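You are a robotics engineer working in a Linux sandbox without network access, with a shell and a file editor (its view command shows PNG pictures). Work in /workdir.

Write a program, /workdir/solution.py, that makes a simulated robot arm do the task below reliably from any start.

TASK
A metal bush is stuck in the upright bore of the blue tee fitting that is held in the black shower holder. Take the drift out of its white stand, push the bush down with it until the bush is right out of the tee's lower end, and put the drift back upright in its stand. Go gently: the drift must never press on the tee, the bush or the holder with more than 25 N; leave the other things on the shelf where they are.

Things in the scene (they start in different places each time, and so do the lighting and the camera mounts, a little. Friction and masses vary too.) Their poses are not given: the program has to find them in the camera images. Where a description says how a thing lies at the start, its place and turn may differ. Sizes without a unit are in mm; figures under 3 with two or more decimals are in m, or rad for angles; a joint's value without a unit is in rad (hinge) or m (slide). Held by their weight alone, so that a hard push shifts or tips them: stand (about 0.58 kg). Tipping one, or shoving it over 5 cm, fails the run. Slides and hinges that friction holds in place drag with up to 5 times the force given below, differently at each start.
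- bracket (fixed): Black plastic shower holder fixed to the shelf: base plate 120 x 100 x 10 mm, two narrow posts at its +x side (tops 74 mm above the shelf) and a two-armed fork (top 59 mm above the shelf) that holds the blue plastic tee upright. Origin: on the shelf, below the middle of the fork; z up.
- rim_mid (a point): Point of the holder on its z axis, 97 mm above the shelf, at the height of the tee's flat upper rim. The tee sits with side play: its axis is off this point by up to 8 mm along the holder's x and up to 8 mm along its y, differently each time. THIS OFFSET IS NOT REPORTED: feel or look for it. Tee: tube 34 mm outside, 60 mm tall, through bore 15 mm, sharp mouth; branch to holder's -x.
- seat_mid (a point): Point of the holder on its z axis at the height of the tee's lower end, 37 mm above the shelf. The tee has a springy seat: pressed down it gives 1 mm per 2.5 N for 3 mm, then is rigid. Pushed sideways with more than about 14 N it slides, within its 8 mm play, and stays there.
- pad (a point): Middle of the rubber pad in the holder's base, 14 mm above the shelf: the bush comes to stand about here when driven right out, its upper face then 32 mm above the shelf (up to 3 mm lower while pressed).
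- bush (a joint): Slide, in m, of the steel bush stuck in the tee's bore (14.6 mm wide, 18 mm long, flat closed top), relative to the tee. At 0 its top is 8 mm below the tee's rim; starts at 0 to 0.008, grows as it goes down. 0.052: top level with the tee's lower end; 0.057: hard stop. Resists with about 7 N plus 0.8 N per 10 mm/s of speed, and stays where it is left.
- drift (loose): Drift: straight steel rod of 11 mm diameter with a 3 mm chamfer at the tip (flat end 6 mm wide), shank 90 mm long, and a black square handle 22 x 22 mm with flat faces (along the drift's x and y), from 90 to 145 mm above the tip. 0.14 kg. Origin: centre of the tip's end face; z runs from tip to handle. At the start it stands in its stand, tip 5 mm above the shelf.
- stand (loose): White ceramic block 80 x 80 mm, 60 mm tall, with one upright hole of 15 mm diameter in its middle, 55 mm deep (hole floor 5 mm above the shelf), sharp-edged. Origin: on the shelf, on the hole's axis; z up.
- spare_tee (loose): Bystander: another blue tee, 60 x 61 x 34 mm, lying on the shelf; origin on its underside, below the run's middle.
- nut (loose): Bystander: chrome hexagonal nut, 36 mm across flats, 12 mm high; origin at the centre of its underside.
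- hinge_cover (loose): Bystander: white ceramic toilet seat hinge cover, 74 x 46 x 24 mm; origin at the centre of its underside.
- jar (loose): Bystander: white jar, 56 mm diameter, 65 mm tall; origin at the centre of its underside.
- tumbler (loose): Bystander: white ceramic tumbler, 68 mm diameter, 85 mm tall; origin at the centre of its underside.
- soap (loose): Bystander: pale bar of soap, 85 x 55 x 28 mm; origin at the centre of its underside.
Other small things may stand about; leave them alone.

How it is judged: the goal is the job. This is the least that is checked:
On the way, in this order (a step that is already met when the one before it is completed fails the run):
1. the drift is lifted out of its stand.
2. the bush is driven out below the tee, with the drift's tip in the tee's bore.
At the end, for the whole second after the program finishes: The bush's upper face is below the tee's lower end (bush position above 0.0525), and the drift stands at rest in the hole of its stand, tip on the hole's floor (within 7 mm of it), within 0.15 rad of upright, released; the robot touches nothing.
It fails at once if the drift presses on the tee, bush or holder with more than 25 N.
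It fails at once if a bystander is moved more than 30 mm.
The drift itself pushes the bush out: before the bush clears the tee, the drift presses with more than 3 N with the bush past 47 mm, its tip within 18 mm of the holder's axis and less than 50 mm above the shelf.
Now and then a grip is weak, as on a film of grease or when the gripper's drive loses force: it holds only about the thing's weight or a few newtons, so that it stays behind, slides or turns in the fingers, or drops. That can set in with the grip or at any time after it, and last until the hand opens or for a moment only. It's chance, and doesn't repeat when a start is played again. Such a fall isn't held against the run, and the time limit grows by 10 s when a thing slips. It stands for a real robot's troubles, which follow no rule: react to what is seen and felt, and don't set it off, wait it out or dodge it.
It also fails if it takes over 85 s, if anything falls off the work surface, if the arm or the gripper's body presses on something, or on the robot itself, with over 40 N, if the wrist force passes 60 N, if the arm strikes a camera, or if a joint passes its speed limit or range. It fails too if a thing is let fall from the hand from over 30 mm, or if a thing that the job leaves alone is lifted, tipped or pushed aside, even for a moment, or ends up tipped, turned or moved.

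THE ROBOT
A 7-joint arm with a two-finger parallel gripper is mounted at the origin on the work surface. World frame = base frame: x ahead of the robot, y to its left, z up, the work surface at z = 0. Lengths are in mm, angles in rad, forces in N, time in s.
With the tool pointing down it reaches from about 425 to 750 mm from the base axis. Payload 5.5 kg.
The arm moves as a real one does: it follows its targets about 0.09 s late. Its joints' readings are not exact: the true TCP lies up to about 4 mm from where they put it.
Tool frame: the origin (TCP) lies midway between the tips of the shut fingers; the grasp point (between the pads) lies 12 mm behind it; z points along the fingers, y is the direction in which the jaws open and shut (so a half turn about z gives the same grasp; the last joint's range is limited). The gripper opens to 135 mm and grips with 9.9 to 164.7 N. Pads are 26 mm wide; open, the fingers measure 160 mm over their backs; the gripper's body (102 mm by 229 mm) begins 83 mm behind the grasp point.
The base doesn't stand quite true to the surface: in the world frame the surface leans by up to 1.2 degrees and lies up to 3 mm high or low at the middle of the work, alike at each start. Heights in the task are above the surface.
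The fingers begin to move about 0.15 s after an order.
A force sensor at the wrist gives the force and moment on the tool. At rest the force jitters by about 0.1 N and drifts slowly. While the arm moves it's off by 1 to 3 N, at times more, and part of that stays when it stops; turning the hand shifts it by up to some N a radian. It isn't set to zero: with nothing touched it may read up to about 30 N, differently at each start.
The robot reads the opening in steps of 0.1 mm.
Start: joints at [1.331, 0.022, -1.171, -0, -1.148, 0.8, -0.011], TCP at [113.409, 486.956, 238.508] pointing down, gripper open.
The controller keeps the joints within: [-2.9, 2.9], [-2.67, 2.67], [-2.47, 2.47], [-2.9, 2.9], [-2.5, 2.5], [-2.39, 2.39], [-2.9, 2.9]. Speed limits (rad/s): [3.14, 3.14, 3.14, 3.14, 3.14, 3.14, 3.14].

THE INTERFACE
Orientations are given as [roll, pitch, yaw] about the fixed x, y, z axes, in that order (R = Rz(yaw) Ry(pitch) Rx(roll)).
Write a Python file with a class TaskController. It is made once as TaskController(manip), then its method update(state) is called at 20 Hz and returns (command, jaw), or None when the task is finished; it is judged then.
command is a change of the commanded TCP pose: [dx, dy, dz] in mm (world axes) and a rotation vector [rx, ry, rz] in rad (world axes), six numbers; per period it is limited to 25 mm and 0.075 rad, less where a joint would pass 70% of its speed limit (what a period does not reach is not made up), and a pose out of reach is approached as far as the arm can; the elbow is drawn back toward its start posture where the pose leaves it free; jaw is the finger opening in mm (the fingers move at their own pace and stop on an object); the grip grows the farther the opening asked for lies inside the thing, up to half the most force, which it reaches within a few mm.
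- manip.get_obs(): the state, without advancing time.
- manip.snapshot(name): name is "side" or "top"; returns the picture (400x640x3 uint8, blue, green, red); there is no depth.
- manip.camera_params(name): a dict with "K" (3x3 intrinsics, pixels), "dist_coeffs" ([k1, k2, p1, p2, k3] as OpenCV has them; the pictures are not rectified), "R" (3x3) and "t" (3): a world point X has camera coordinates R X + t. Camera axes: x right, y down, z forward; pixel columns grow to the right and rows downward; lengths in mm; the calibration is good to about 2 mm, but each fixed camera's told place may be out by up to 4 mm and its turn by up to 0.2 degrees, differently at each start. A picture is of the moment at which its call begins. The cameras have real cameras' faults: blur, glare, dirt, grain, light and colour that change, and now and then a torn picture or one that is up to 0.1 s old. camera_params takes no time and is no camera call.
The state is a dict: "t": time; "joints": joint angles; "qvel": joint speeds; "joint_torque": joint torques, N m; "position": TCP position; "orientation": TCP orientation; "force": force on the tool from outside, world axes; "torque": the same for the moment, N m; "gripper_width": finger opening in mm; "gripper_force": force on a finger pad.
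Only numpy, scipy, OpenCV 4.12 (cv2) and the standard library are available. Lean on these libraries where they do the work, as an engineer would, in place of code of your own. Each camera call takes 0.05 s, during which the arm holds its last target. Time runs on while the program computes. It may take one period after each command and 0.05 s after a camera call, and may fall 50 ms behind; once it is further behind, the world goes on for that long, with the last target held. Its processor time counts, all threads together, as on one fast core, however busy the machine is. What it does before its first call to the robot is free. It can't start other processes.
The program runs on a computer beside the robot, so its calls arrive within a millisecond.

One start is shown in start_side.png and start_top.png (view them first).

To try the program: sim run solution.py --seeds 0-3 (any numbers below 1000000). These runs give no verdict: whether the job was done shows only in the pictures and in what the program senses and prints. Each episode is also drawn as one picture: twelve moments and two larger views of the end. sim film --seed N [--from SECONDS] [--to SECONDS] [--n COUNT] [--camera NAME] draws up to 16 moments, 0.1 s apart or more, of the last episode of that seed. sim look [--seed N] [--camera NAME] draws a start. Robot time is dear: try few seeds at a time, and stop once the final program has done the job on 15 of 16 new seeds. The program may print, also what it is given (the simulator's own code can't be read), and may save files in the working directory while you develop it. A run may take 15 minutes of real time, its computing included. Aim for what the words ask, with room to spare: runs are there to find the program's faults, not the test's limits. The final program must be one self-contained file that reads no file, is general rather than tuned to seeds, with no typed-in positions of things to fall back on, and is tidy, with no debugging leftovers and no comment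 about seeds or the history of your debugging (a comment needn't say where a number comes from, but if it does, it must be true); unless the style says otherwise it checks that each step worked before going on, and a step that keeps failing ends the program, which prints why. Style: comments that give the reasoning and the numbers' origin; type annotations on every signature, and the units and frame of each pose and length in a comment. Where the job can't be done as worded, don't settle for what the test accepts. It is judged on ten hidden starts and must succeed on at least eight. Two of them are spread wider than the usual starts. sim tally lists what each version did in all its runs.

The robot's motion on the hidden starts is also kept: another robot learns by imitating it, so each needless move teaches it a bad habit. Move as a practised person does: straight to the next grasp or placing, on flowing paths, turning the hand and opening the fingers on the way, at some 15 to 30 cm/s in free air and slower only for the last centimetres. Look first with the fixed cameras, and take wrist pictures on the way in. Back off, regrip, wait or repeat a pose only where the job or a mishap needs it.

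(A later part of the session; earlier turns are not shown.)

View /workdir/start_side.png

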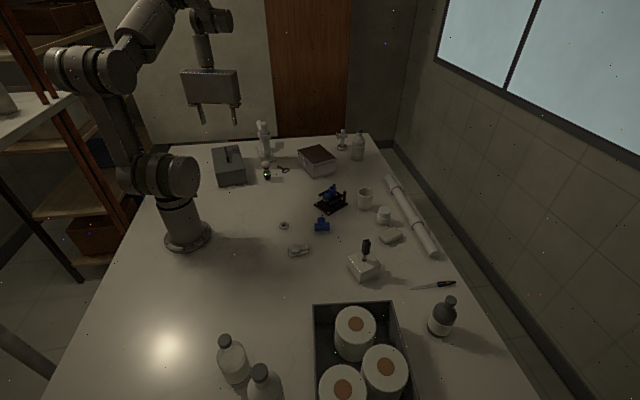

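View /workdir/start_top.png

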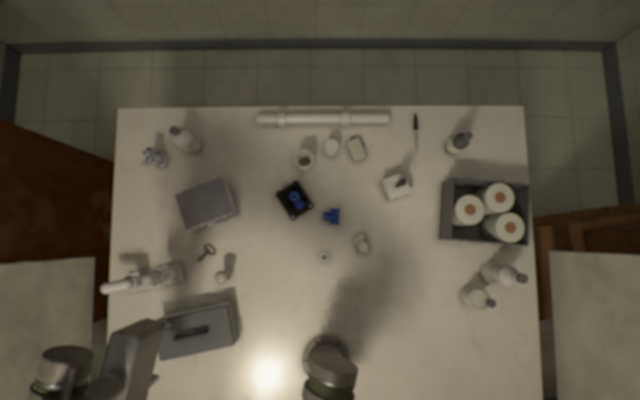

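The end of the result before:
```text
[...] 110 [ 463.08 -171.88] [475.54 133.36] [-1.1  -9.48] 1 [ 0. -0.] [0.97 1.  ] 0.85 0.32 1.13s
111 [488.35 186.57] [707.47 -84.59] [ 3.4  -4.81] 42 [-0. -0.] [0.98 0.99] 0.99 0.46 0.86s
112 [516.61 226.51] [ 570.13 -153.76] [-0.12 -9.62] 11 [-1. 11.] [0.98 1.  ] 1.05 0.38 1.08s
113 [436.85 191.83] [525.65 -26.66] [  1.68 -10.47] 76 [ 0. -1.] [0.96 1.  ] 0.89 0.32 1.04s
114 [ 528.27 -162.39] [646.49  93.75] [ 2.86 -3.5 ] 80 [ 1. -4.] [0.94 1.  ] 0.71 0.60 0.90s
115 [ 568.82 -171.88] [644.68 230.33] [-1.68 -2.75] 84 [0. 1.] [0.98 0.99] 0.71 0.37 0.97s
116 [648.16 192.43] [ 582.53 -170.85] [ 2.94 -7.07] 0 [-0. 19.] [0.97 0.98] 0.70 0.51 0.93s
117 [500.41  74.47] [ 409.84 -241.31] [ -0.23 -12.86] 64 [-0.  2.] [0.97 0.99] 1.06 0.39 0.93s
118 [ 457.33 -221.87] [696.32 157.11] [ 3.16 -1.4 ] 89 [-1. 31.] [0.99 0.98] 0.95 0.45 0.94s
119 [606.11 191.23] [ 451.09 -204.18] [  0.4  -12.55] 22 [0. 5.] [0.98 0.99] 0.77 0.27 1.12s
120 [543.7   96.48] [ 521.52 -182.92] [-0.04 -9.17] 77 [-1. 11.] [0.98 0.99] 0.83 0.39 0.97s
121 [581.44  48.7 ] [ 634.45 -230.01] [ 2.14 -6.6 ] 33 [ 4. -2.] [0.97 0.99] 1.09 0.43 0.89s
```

```bash
cd /workdir; cat > part_motion.py <<'E'


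# ---------------------------------------------------------------------------------------------
# Motion
# ---------------------------------------------------------------------------------------------

DT = 0.05
CRUISE = 280.0  # mm/s in free air
INNER_REACH = 440.0  # paths bend to stay this far from the base axis
CARRY_HEIGHT = 138.0  # of the tip: clears the tee even if the drift has slid 40 mm down
GRIP_REACH = 105.0  # TCP to tip; this puts the pads on the middle of the handle
JAW_OPEN, JAW_SHUT = 50.0, 12.0  # shut is far enough inside the handle for the full 82 N
FIRM_GRIP = 65.0  # N on a pad; less means that the gripper has lost force
SENSOR_TO_TCP = 220.0  # lever of the wrist sensor
TOUCH = 3.0  # N; the reading wanders by up to about 2 N in slow moves
PRESS_LIMIT = 21.5  # N; leaves room below 25 N for the arm's lag and the sensor's error
BUSH_LEAST = 6.0  # N; the bush resists with 7 N or more, so giving way below this is a slip
TRIES = 3

# Where to try for a hole, from the aim: across the side camera's view and along it. The tip's
# chamfer finds a hole from 4.5 mm away, so places 6.5 mm apart leave no gap. The aim is least
# sure along the view.
SEARCH = [np.zeros(2)] + [radius * np.array([np.sin(a), np.cos(a)])
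                          for radius, angles in ((6.0, (0, 180, 60, 240, 120, 300)),
                                                 (11.0, (0, 180, 30, 210, 150, 330)),
                                                 (11.0, (60, 240, 120, 300, 90, 270)))
                          for a in np.radians(angles)]


class Slipped(Exception):
    """The handle is no longer between the pads."""


@dataclass
class Hole:
    """The stand's hole or the tee's bore."""

    name: str
    xy: Array  # where the TCP is when the drift's tip is on the hole's axis
    mouth: float  # height of the mouth
    floor: float  # height at which the tip rests in it
    creep: float  # mm/s at which the mouth may be touched


def ease(t: float, duration: float, ramp: float) -> float:
    """Share of a move done at time t: speed rises smoothly for `ramp` s, holds, and falls."""
    ramp = min(ramp, duration / 2)

    def ramped(s: float) -> float:
        u = np.clip(s / ramp, 0.0, 1.0)
        return ramp * (u ** 3 - u ** 4 / 2) + max(s - ramp, 0.0)

    t = min(t, duration)
    return (ramped(t) - ramped(t - duration + ramp)) / (duration - ramp)


def level_path(start: Array, end: Array) -> Callable[[float], Array]:
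    """Share done -> x, y: a straight line, bowed outward only if it passes too near the base."""
    shares = np.linspace(0.1, 0.9, 17)
    radii = np.linalg.norm(start + shares[:, None] * (end - start), axis=1)
    least = min(INNER_REACH, np.linalg.norm(start), np.linalg.norm(end))
    bow = max(np.max((least - radii) / (4 * shares * (1 - shares))), 0.0)

    def point(share: float) -> Array:
        xy = start + share * (end - start)
        return xy * (1.0 + bow * 4 * share * (1 - share) / np.linalg.norm(xy))

    return point


class TaskController:
    """Runs the job as a generator that is advanced once a period."""

    def __init__(self, manip: Any) -> None:
        self.manip = manip
        self.steps = self.job()
        self.state: dict = {}
        self.tcp = np.zeros(3)  # measured TCP
        self.goal = np.zeros(3)  # commanded TCP
        self.turn = Rotation.identity()  # commanded orientation
        self.jaw = 135.0
        self.reach = GRIP_REACH  # TCP to the held drift's tip
        self.holding = False
        self.wrenches: deque[Array] = deque(maxlen=3)  # last forces (N) and moments (N m)
        self.zero = np.zeros(6)

    def update(self, state: dict) -> tuple[Array, float] | None:
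        to_shelf = SHELF_TURN.inv()
        self.tcp = to_shelf.apply(state["position"] - SHELF_ORIGIN)
        self.wrenches.append(to_shelf.apply([state["force"], state["torque"]]).ravel())
        if not self.state:
            self.goal = self.tcp.copy()
            self.turn = to_shelf * Rotation.from_euler("xyz", state["orientation"])
        self.state = state
        goal, turn = self.goal.copy(), self.turn
        try:
            next(self.steps)
        except StopIteration:
            return None
        except Failure as failure:
            print(f"Stopped: {failure}.")
            return None
        change = [self.goal - goal, (self.turn * turn.inv()).as_rotvec()]
        return SHELF_TURN.apply(change).ravel(), self.jaw

    # ----- the job -----

    def job(self) -> Steps:
        self.scene = yield from self.look()
        scene = self.scene
        # The side camera is as good as the top one across its view, and poorer along it.
        apart, across = scene.tip_side - scene.tip_top, self.view_axes(scene.tip_side)[0]
        xy = (scene.tip_top + 0.25 * apart)[:2] + 0.25 * (apart[:2] @ across) * across
        stand = Hole("stand", xy, STAND_MOUTH, STAND_FLOOR, creep=10.0)
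        yield from self.reach_for(stand)
        yield from self.grip()

        # The tee is aimed at from the drift, so the errors of the camera and the arm cancel.
        self.seen_from_tcp = scene.tip_side[:2] - self.tcp[:2]
        xy = self.tcp[:2] + (scene.rim - scene.tip_top)[:2]
        tee = Hole("tee", xy, TEE_RIM, BUSH_OUT, creep=15.0)
        yield from self.transfer(stand, tee)
        yield from self.enter(tee)
        yield from self.drive_bush()
        yield from self.transfer(tee, stand)
        yield from self.enter(stand)
        yield from self.set_down(stand)

    def view(self, name: str, frames: int) -> View:
        pictures = [self.manip.snapshot(name) for _ in range(frames)]
        return View(name, self.manip.camera_params(name), (pictures * 3)[:3])

    def view_axes(self, point: Array) -> Array:
        """Level unit vectors (x, y) across and along the side camera's view of a point."""
        x, y, _ = self.side.across(np.r_[point[:2], 0.0])
        return np.array([[x, y], [-y, x]])

    def look(self) -> Steps:
        for attempt in range(TRIES):
            self.side = self.view("side", 3)
            try:
                return survey(self.side, self.view("top", 3))
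            except Failure:
                if attempt == TRIES - 1:
                    raise
            yield

    def reach_for(self, stand: Hole) -> Steps:
        """One sweep to the handle, turning and narrowing the hand on the way."""
        # Of the handle's four faces, take the pair that needs least turning of the hand, unless
        # the last joint, which makes up for the base's swing, would come near its end.
        yaw_now = self.turn.as_euler("xyz")[2]
        swing = min(np.arctan2(p[1], p[0]) for p in (stand.xy, self.scene.rim))
        swing -= np.arctan2(self.tcp[1], self.tcp[0])
        middle = min(yaw_now + 0.1, yaw_now + swing + 2.6 - np.pi / 4)
        yaw = middle + (self.scene.yaw - middle + np.pi / 4) % (np.pi / 2) - np.pi / 4
        self.jaw = JAW_OPEN
        yield from self.sweep(stand.xy, over=HANDLE_TOP + 45.0, down_to=stand.floor + GRIP_REACH,
                              turn=Rotation.from_euler("xyz", [np.pi, 0.0, yaw]))
        yield from self.settle()

    def grip(self) -> Steps:
        """Shut the fingers on the upright drift's handle and check the hold."""
        for _ in range(TRIES):
            # Shut gently: the stand slides at about 1 N.
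            while self.jaw > JAW_SHUT:
                self.jaw = max(self.jaw - (8.0 if self.jaw > 36.0 else 4.0), JAW_SHUT)
                yield
            yield from self.until(self.firm, 0.6)
            width = self.state["gripper_width"]
            if abs(width - HANDLE_WIDTH) < 1.5 and self.firm():
                self.holding = True
                return
            yield from self.release()
            if width > HANDLE_WIDTH + 1.5:  # caught by its corners
                yield from self.sweep(self.goal[:2], turn=Rotation.from_rotvec(-0.6 * UP) * self.turn)
        raise Failure("the fingers get no firm hold on the drift's handle")

    def transfer(self, source: Hole, target: Hole) -> Steps:
        """Draw the drift out of one hole and bring its tip over the other."""
        for _ in range(TRIES):
            seat = self.goal.copy()
            try:
                yield from self.carry(source, target)
                yield from self.check_hold(target)
                return
            except Slipped:
                if np.linalg.norm(self.tcp[:2] - seat[:2]) > 25.0:
                    raise Failure("the drift fell out of the hand on the way") from None
                print(f"The drift stayed behind in the {source.name}; gripping it again.")
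            yield from self.release()
            self.reach = GRIP_REACH
            yield from self.sweep(seat[:2], down_to=source.floor + GRIP_REACH)
            yield from self.settle()
            yield from self.grip()
        raise Failure(f"the drift keeps staying behind in the {source.name}")

    def carry(self, source: Hole, target: Hole) -> Steps:
        """Up, over and to rest in one flow; notes where the tip left its hole."""
        for _ in self.sweep(target.xy, over=CARRY_HEIGHT + self.reach,
                            clear=source.mouth + self.reach + 15.0):
            if self.tip_height() < source.mouth - 3.0:
                source.xy = self.tcp[:2].copy()
            yield
        yield from self.settle()

    def check_hold(self, target: Hole) -> Steps:
        """See how the drift sits in the hand, and correct the aim for it."""
        tip = np.r_[self.tcp[:2] + self.seen_from_tcp, self.tip_height()]
        jaw_axis = self.turn.apply([0.0, 1.0, 0.0])
        for _ in range(2):
            seen = fit_held(self.view("side", 1), self.scene.scenery, tip, tip + self.reach * UP, jaw_axis)
            yield from self.tick()
            if seen is not None:
                break
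        else:
            return
        aside, up = seen
        if abs(up) > 4.0:
            print(f"The drift has slid {-up:.0f} mm down in the fingers.")
            self.reach -= up
        across, along = self.view_axes(tip)
        # Most of the offset comes from the fingers' centring of the handle, along the jaw axis.
        slant = np.clip((jaw_axis[:2] @ along) / (jaw_axis[:2] @ across), -1.0, 1.0)
        offset = aside * (across + 0.6 * slant * along)
        self.seen_from_tcp = self.seen_from_tcp + offset
        if target.name == "tee":
            target.xy = target.xy - offset

    def enter(self, hole: Hole) -> Steps:
        """Feel the tip into a hole; after a landing on the mouth's face, try next to it."""
        inside = hole.mouth - 5.5  # below a pressed rim, above the bush
        axes = self.view_axes(hole.xy)
        self.tare()
        for offset in SEARCH:
            xy = hole.xy + offset @ axes
            if offset.any():
                yield from self.sweep(xy, over=hole.mouth + self.reach + 3.0,
                                      clear=hole.mouth + self.reach + 1.0)
                yield from self.settle()
                self.tare()
            if not (yield from self.descend(inside, hole.mouth + 3.0, hole.creep, xy)):
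                return
            # Lean lightly and give way sideways: on its chamfer the tip slides in.
            for period in range(30):
                self.give_way(4.0, 0.3)
                self.goal[2] -= np.clip(1.5 * (4.0 - self.force()[2]), -4.0, 6.0) * DT
                yield from self.tick()
                if self.tip_height() < inside:
                    return
                on_face = np.linalg.norm(self.side_force()) < 0.3 * self.force()[2]
                if period >= 6 and on_face and self.force()[2] > TOUCH:
                    break
        raise Failure(f"the drift's tip can't find the hole of the {hole.name}")

    def drive_bush(self) -> Steps:
        """Push the bush down until its hard stop is felt."""
        if not (yield from self.descend(TEE_RIM - 30.0, TEE_RIM, 15.0)):
            print("The bush gives no resistance yet.")
        self.goal[2] = self.tcp[2] - 1.0
        start = self.tip_height()
        regrips, speed, drags = 0, 5.0, []
        while True:
            push, height = self.force()[2], self.tip_height()
            travel = start - height
            # The bush stops with the tip at 29 mm; the last millimetres before that go slowly.
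            to_slow = self.goal[2] - self.reach - (BUSH_OUT - SEAT_GIVE + 2.5)
            if travel > SEAT_GIVE and to_slow > 0.0:
                drags.append(push - 0.08 * speed)  # less the bush's 0.8 N per 10 mm/s
            drag = np.median(drags[-20:]) if drags else 0.0
            if to_slow < 0.0 and push > min(drag + 3.5, PRESS_LIMIT):
                self.goal[2] = self.tcp[2] + 1.0
                return
            if np.linalg.norm(self.force()) > PRESS_LIMIT + 1.0:
                self.goal[2] = self.tcp[2] + 3.0
                yield from self.wait(0.5)
                raise Failure("the bush doesn't move under the force that is allowed")
            if self.tcp[2] < TEE_RIM + 8.0:
                raise Failure("the fingers are down at the tee, but the bush's stop was not felt")
            soft = np.mean([w[2] for w in self.wrenches]) - self.zero[2] < BUSH_LEAST
            if not self.firm() or (soft and travel > 7.0):
                regrips += 1
                if regrips > TRIES:
                    raise Failure("the drift keeps sliding in the fingers")
                print("The grip is weak; gripping again in the bore.")
                if soft:
                    self.reach -= min(max(travel - SEAT_GIVE, 0.0), 3.0)
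                yield from self.regrip(0.1 * regrips)
                start, speed = self.tip_height(), 5.0
                continue
            # A rigid stop adds about 1 N per mm/s before the arm responds.
            creep = np.clip(0.6 * (PRESS_LIMIT - drag - 2.0), 1.5, 5.0)
            wanted = creep if len(drags) < 3 else min(25.0, np.sqrt(creep ** 2 + 120.0 * max(to_slow, 0.0)))
            wanted = min(wanted, max(5.0 * (PRESS_LIMIT - push), 1.5))
            speed = min(wanted, speed + 3.0)
            self.goal[2] -= speed * DT
            self.give_way(1.5, 0.8)
            yield from self.tick()

    def regrip(self, pause: float) -> Steps:
        """Open and shut again before the drift, standing on its flat end, can lean over."""
        self.goal[2] = self.tcp[2] + 1.0
        self.jaw = HANDLE_WIDTH + 8.0
        yield from self.wait(pause)
        self.jaw = JAW_SHUT
        yield from self.wait(0.3)
        yield from self.until(self.firm, 0.4)

    def set_down(self, stand: Hole) -> Steps:
        """Lower the drift to the hole's floor, let go, rise clear and see that it stands."""
        if not (yield from self.descend(stand.floor - 25.0, stand.floor + 2.5, 6.0)):
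            raise Failure("the floor of the stand's hole was not felt")
        if self.tip_height() > stand.floor + 12.0:
            raise Failure("the drift is stuck part way down the stand's hole")
        self.goal[2] = self.tcp[2]
        tip = self.tcp[:2] + self.seen_from_tcp
        yield from self.release()
        yield from self.sweep(self.goal[:2], over=HANDLE_TOP + 45.0)
        for _ in range(TRIES):
            match, xy = match_standing(self.view("side", 1), tip, 1.5)
            if match.explained(np.r_[xy, self.turn.as_euler("xyz")[2]]) > 0.5:
                print("Done: the bush is at its stop and the drift is back in its stand.")
                return
            yield
        raise Failure("the drift is not seen standing in its stand")

    # ----- senses -----

    def tip_height(self) -> float:
        return self.tcp[2] - self.reach

    def firm(self) -> bool:
        return self.state["gripper_force"] > FIRM_GRIP

    def tare(self) -> None:
        self.zero = np.mean(self.wrenches, axis=0)

    def force(self) -> Array:
        """Force on the drift since the last tare."""
        return (self.wrenches[-1] - self.zero)[:3]

    def side_force(self) -> Array:
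        """Level force (x, y) on the tip, from the moment, which is far less noisy."""
        moment = (self.wrenches[-1] - self.zero)[3:]
        return 1000.0 * np.array([-moment[1], moment[0]]) / (SENSOR_TO_TCP + self.reach)

    # ----- moves -----

    def tick(self) -> Steps:
        yield
        if self.holding and self.state["gripper_width"] < HANDLE_WIDTH - 4.0:
            self.holding = False
            raise Slipped

    def wait(self, duration: float) -> Steps:
        for _ in range(round(duration / DT)):
            yield from self.tick()

    def until(self, done: Callable[[], bool], at_most: float) -> Steps:
        for _ in range(round(at_most / DT)):
            if done():
                return
            yield from self.tick()

    def settle(self) -> Steps:
        """Let the arm catch up with its target."""
        yield from self.wait(0.1)
        yield from self.until(lambda: np.linalg.norm(self.goal - self.tcp) < 1.6, 0.4)

    def release(self) -> Steps:
        self.holding = False
        self.jaw = JAW_OPEN
        yield from self.until(lambda: self.state["gripper_width"] > JAW_OPEN - 10.0, 1.0)

    def give_way(self, gain: float, ignored: float) -> None:
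        """Move with the side force, at `gain` mm/s per N above `ignored` N."""
        force = self.side_force()
        size = np.linalg.norm(force)
        if size > ignored:
            self.goal[:2] += force / size * min(gain * (size - ignored), 8.0) * DT

    def sweep(self, xy: Array, over: float | None = None, down_to: float | None = None,
              clear: float | None = None, turn: Rotation | None = None) -> Steps:
        """Move the TCP to x, y by way of height `over`, and on down to `down_to`, in one flow.

        With `clear`, the hand first rises straight until the TCP has passed that height.
        """
        start, turn_from = self.goal.copy(), self.turn
        over = start[2] if over is None else over
        down_to = over if down_to is None else down_to
        spin = np.zeros(3) if turn is None else (turn * turn_from.inv()).as_rotvec()
        path = level_path(start[:2], xy)

        def lasting(distance: float) -> float:
            """Short moves are all ramp; long ones cruise between ramps of 0.6 s."""
            return max(0.095 * np.sqrt(abs(distance)), abs(distance) / CRUISE + 0.6 * (abs(distance) > 160), DT)

        level_time = max(lasting(np.linalg.norm(xy - start[:2])), 1.5 * np.linalg.norm(spin))
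        rise_time, fall_time, level_start = lasting(over - start[2]), lasting(over - down_to), 0.0
        if clear is None:
            rise_time = max(rise_time, level_time)
        else:
            while start[2] + (over - start[2]) * ease(level_start, rise_time, 0.6) < min(clear, over - 0.1):
                level_start += DT
        # The fall starts early: its first 35 mm overlap with the last few mm of the level move.
        fall_start = max(level_start + level_time - 0.45, 0.0)
        end = max(rise_time, level_start + level_time, fall_start + fall_time)
        for t in np.arange(DT, end + DT, DT):
            share = ease(t - level_start, level_time, 0.6)
            z = (start[2] + (over - start[2]) * ease(t, rise_time, 0.6)
                 + (down_to - over) * ease(t - fall_start, fall_time, 0.6))
            self.goal = np.r_[path(share), z]
            self.turn = Rotation.from_rotvec(share * spin) * turn_from
            yield from self.tick()

    def descend(self, end: float, slow_from: float, creep: float, xy: Array | None = None) -> Steps:
        """Lower the tip toward height `end`, at `creep` mm/s from height `slow_from` on.

        Steers to x, y while above that height. Returns whether the tip touched something.
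        """
        speed = creep
        while self.tip_height() > end:
            to_slow = max(self.goal[2] - self.reach - slow_from, 0.0)
            if self.force()[2] > TOUCH + (1.5 if to_slow > 0.0 else 0.0):
                self.goal[2] = self.tcp[2] - 0.5
                return True
            # Speed changes by 250 mm/s^2 at most, which costs under 1 N of false reading.
            speed = min(speed + 250.0 * DT, 90.0, np.sqrt(creep ** 2 + 400.0 * to_slow))
            self.goal[2] -= speed * DT
            if xy is not None and to_slow > 0.0:
                self.goal[:2] += 0.4 * (xy - self.goal[:2])
            else:
                self.give_way(4.0, 0.4)
            yield from self.tick()
        return False
E
cat > dev_tail.py <<'E'

import pickle,os,time
Base=TaskController
WIGGLE=False
_fh=fit_held
def fit_held(*a):
    r=_fh(*a);print('held',None if r is None else np.round(r,1));return r
class Spy:
    def __init__(s,m): s.m=m;s.pics=[];s.tag='start'
    def snapshot(s,n):
        st=s.m.get_obs();im=s.m.snapshot(n);s.pics.append((s.tag,n,st,im));return im
    def camera_params(s,n): return s.m.camera_params(n)
class TaskController(Base):
    def __init__(s,m):
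        super().__init__(Spy(m));s.log=[];s.notes={}
    def update(s,st):
        np.set_printoptions(precision=1,suppress=True)
        try: r=super().update(st)
        except Exception:
            import traceback;print(traceback.format_exc());r=None
        g=s.steps;names=[]
        while g is not None and g.gi_frame is not None:
            if g.gi_code.co_name not in names+['job','tick']: names.append(g.gi_code.co_name)
            g=g.gi_yieldfrom
        tag='/'.join(n[:6] for n in names);s.manip.tag=tag
        s.log.append(dict(st,position=s.tcp.copy(),world=st['position'],cmd=s.goal.copy(),tag=tag,jaw=s.jaw,f=s.force(),sf=s.side_force(),reach=s.reach))
        if r is None:
            name=f'/workdir/logs/r{time.time_ns()//1000000%100000000}.pkl'
            pickle.dump(dict(log=s.log,pics=s.manip.pics,notes=s.notes,cam={n:s.manip.camera_params(n) for n in('side','top')}),open(name,'wb'))
            L=[l for l in s.log if l['tag'].startswith(('drive','enter'))]
            g=[l['gripper_force'] for l in s.log if 'transf' in l['tag'] or 'drive' in l['tag'] or 'enter' in l['tag']]
            print(name,'maxF %.1f'%max([np.linalg.norm(l['f']) for l in L]+[0]),'q7 %.2f'%max(abs(l['joints'][6]) for l in s.log),'mingrip %.0f'%min(g+[99]))
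        return r
    def say(s,k,*a):
        s.notes.setdefault(k,[]).append((s.state['position'],s.tcp.copy(),s.reach,a));print('%.1f'%s.state['t'],k,s.tcp,*a)
    def grip(s):
        yield from super().grip();sc=s.scene;s.notes['scene']=(sc.rim,sc.tip_top,sc.tip_side,sc.yaw);s.say('grip',s.state['gripper_width'],(sc.tip_side-sc.tip_top)[:2],round(np.degrees(s.turn.as_euler('xyz')[2])))
    def enter(s,h):
        xy=h.xy.copy();t=s.state['t'];yield from super().enter(h);s.say('in '+h.name,'moved',s.tcp[:2]-xy,'took %.1f'%(s.state['t']-t));s.aim=xy
    def drive_bush(s):
        n=len(s.log);yield from super().drive_bush();s.say('stop','tip %.1f'%s.tip_height(),'drag %.1f'%np.median([l['f'][2] for l in s.log[n:]]),'moved',s.tcp[:2]-s.aim)
        if WIGGLE:
            yield from s.sweep(s.goal[:2],over=s.reach+82);yield from s.wait(.3);c=s.tcp[:2].copy()
            for ax in (0,1):
                e=[]
                for sg in(1,-1):
                    a=s.goal[ax]
                    while -sg*s.side_force()[ax]<1.2 and abs(s.goal[ax]-a)<12: s.goal[ax]+=sg*.3;yield
                    e.append(s.tcp[ax])
                c[ax]=np.mean(e);d=c[ax]-s.goal[ax]
                for _ in range(8): s.goal[ax]+=d/8;yield
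                print('gap %.1f'%(e[0]-e[1]))
            s.say('centre',c-s.aim)
    def release(s):
        s.say('release','tip %.1f'%s.tip_height());yield from super().release()
E
cat > mk.sh <<'E'
cat part_vision.py part_motion.py > solution.py; cat solution.py dev_tail.py > dev.py
sed 's/^WIGGLE=False/WIGGLE=True/' dev.py > devw.py
E
cat > pl.py <<'E'
import pickle,sys,numpy as np
np.set_printoptions(suppress=True,linewidth=200,precision=1,floatmode='fixed',sign=' ')
d=pickle.load(open(sys.argv[1],'rb'));L=d['log']
a,b,st=[float(x) for x in sys.argv[2:5]]
for l in L[::int(st)]:
    if a<=l['t']<=b: print(f"{l['t']:.2f} {l['tag']:14s}",l['position']-[0,0,l['reach']],l['cmd']-l['position'],l['f'],l['sf'],f"{l['gripper_width']:.1f} {l['gripper_force']:.0f}")
E
sh mk.sh; sim run devw.py --seeds 2-4
```

```text
seed 2: ran (26.64 s, 0.39 s of it while the program computed)
  peaks (forces smoothed over 0.04 s; joint_speed as a share of its limit): {'wrist_N': 15.18, 'joint_speed': 0.24}
  printed:
    5.1 grip [ 584.6 -180.3  111. ] 21.605 [5.7 3. ] -117
    held [-1.3 -3.7]
    8.9 in tee [570.2 107.9 196. ] moved [-0.4  0.9] took 1.4
    14.3 stop [569.6 107.7 134.1] tip 29.1 drag 12.1 moved [-1.   0.8]
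    gap 4.1
    gap 4.4
    18.4 centre [569.1 106.  187.4] [-2.5  1.6]
    held [-0.2 -3.2]
    22.8 in stand [ 585.5 -180.8  159.1] moved [-0.  -0.1] took 2.1
    24.1 release [ 585.9 -180.1  110.9] tip 5.9
    Done: the bush is at its stop and the drift is back in its stand.
    /workdir/logs/r17643408.pkl maxF 16.9 q7 1.42 mingrip 82
seed 3: ran (25.35 s, 0.55 s of it while the program computed)
  peaks (forces smoothed over 0.04 s; joint_speed as a share of its limit): {'wrist_N': 14.08, 'joint_speed': 0.21}
  printed:
    4.3 grip [536.8 115.3 110.6] 21.753999999999998 [ 1.6 -1.8] -101
    held [-1.6  1.1]
    8.3 in tee [ 596.6 -193.1  196. ] moved [-0.3  0.4] took 1.4
    13.5 stop [ 596.6 -193.7  135.5] tip 30.5 drag 12.2 moved [-0.3 -0.2]
    gap 3.0
    gap 4.7
    17.0 centre [ 595.7 -196.2  187.4] [-1.1 -0.1]
    held [ 0.2 -1.8]
    21.5 in stand [538.1 116.2 159.1] moved [0.1 0.4] took 2.1
    22.8 release [538.2 116.2 110.6] tip 5.6
    Done: the bush is at its stop and the drift is back in its stand.
    /workdir/logs/r17642977.pkl maxF 16.2 q7 1.71 mingrip 81
seed 4: ran (36.74 s, 0.34 s of it while the program computed)
  peaks (forces smoothed over 0.04 s; joint_speed as a share of its limit): {'wrist_N': 16.66, 'joint_speed': 0.29}
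  printed:
    5.0 grip [ 446.1 -237.4  110.7] 21.903 [ 0.9 -7.5] -120
    held [-5.6 -5.6]
    The drift has slid 6 mm down in the fingers.
    16.2 in tee [625.6  76.3 201.5] moved [-5.2 -0.7] took 8.5
    The grip is weak; gripping again in the bore.
    22.6 stop [630.8  82.2 136.4] tip 28.8 drag 14.5 moved [-0.1  5.3]
    gap 5.0
    gap 4.3
    26.7 centre [630.3  78.1 190.2] [-1.2  3.6]
    held [ 1.3 -6.1]
    The drift has slid 6 mm down in the fingers.
    31.2 in stand [ 447.  -236.8  168.1] moved [0.3 0.7] took 2.0
    34.1 release [ 447.5 -237.4  109.5] tip -4.2
    Done: the bush is at its stop and the drift is back in its stand.
    /workdir/logs/r17673311.pkl maxF 18.2 q7 1.55 mingrip 0
seed 2 drawn, picture: /workdir/pics/film_7_2.png
seed 3 drawn, picture: /workdir/pics/film_7_3.png
seed 4 drawn, picture: /workdir/pics/film_7_4.png
3 run
```

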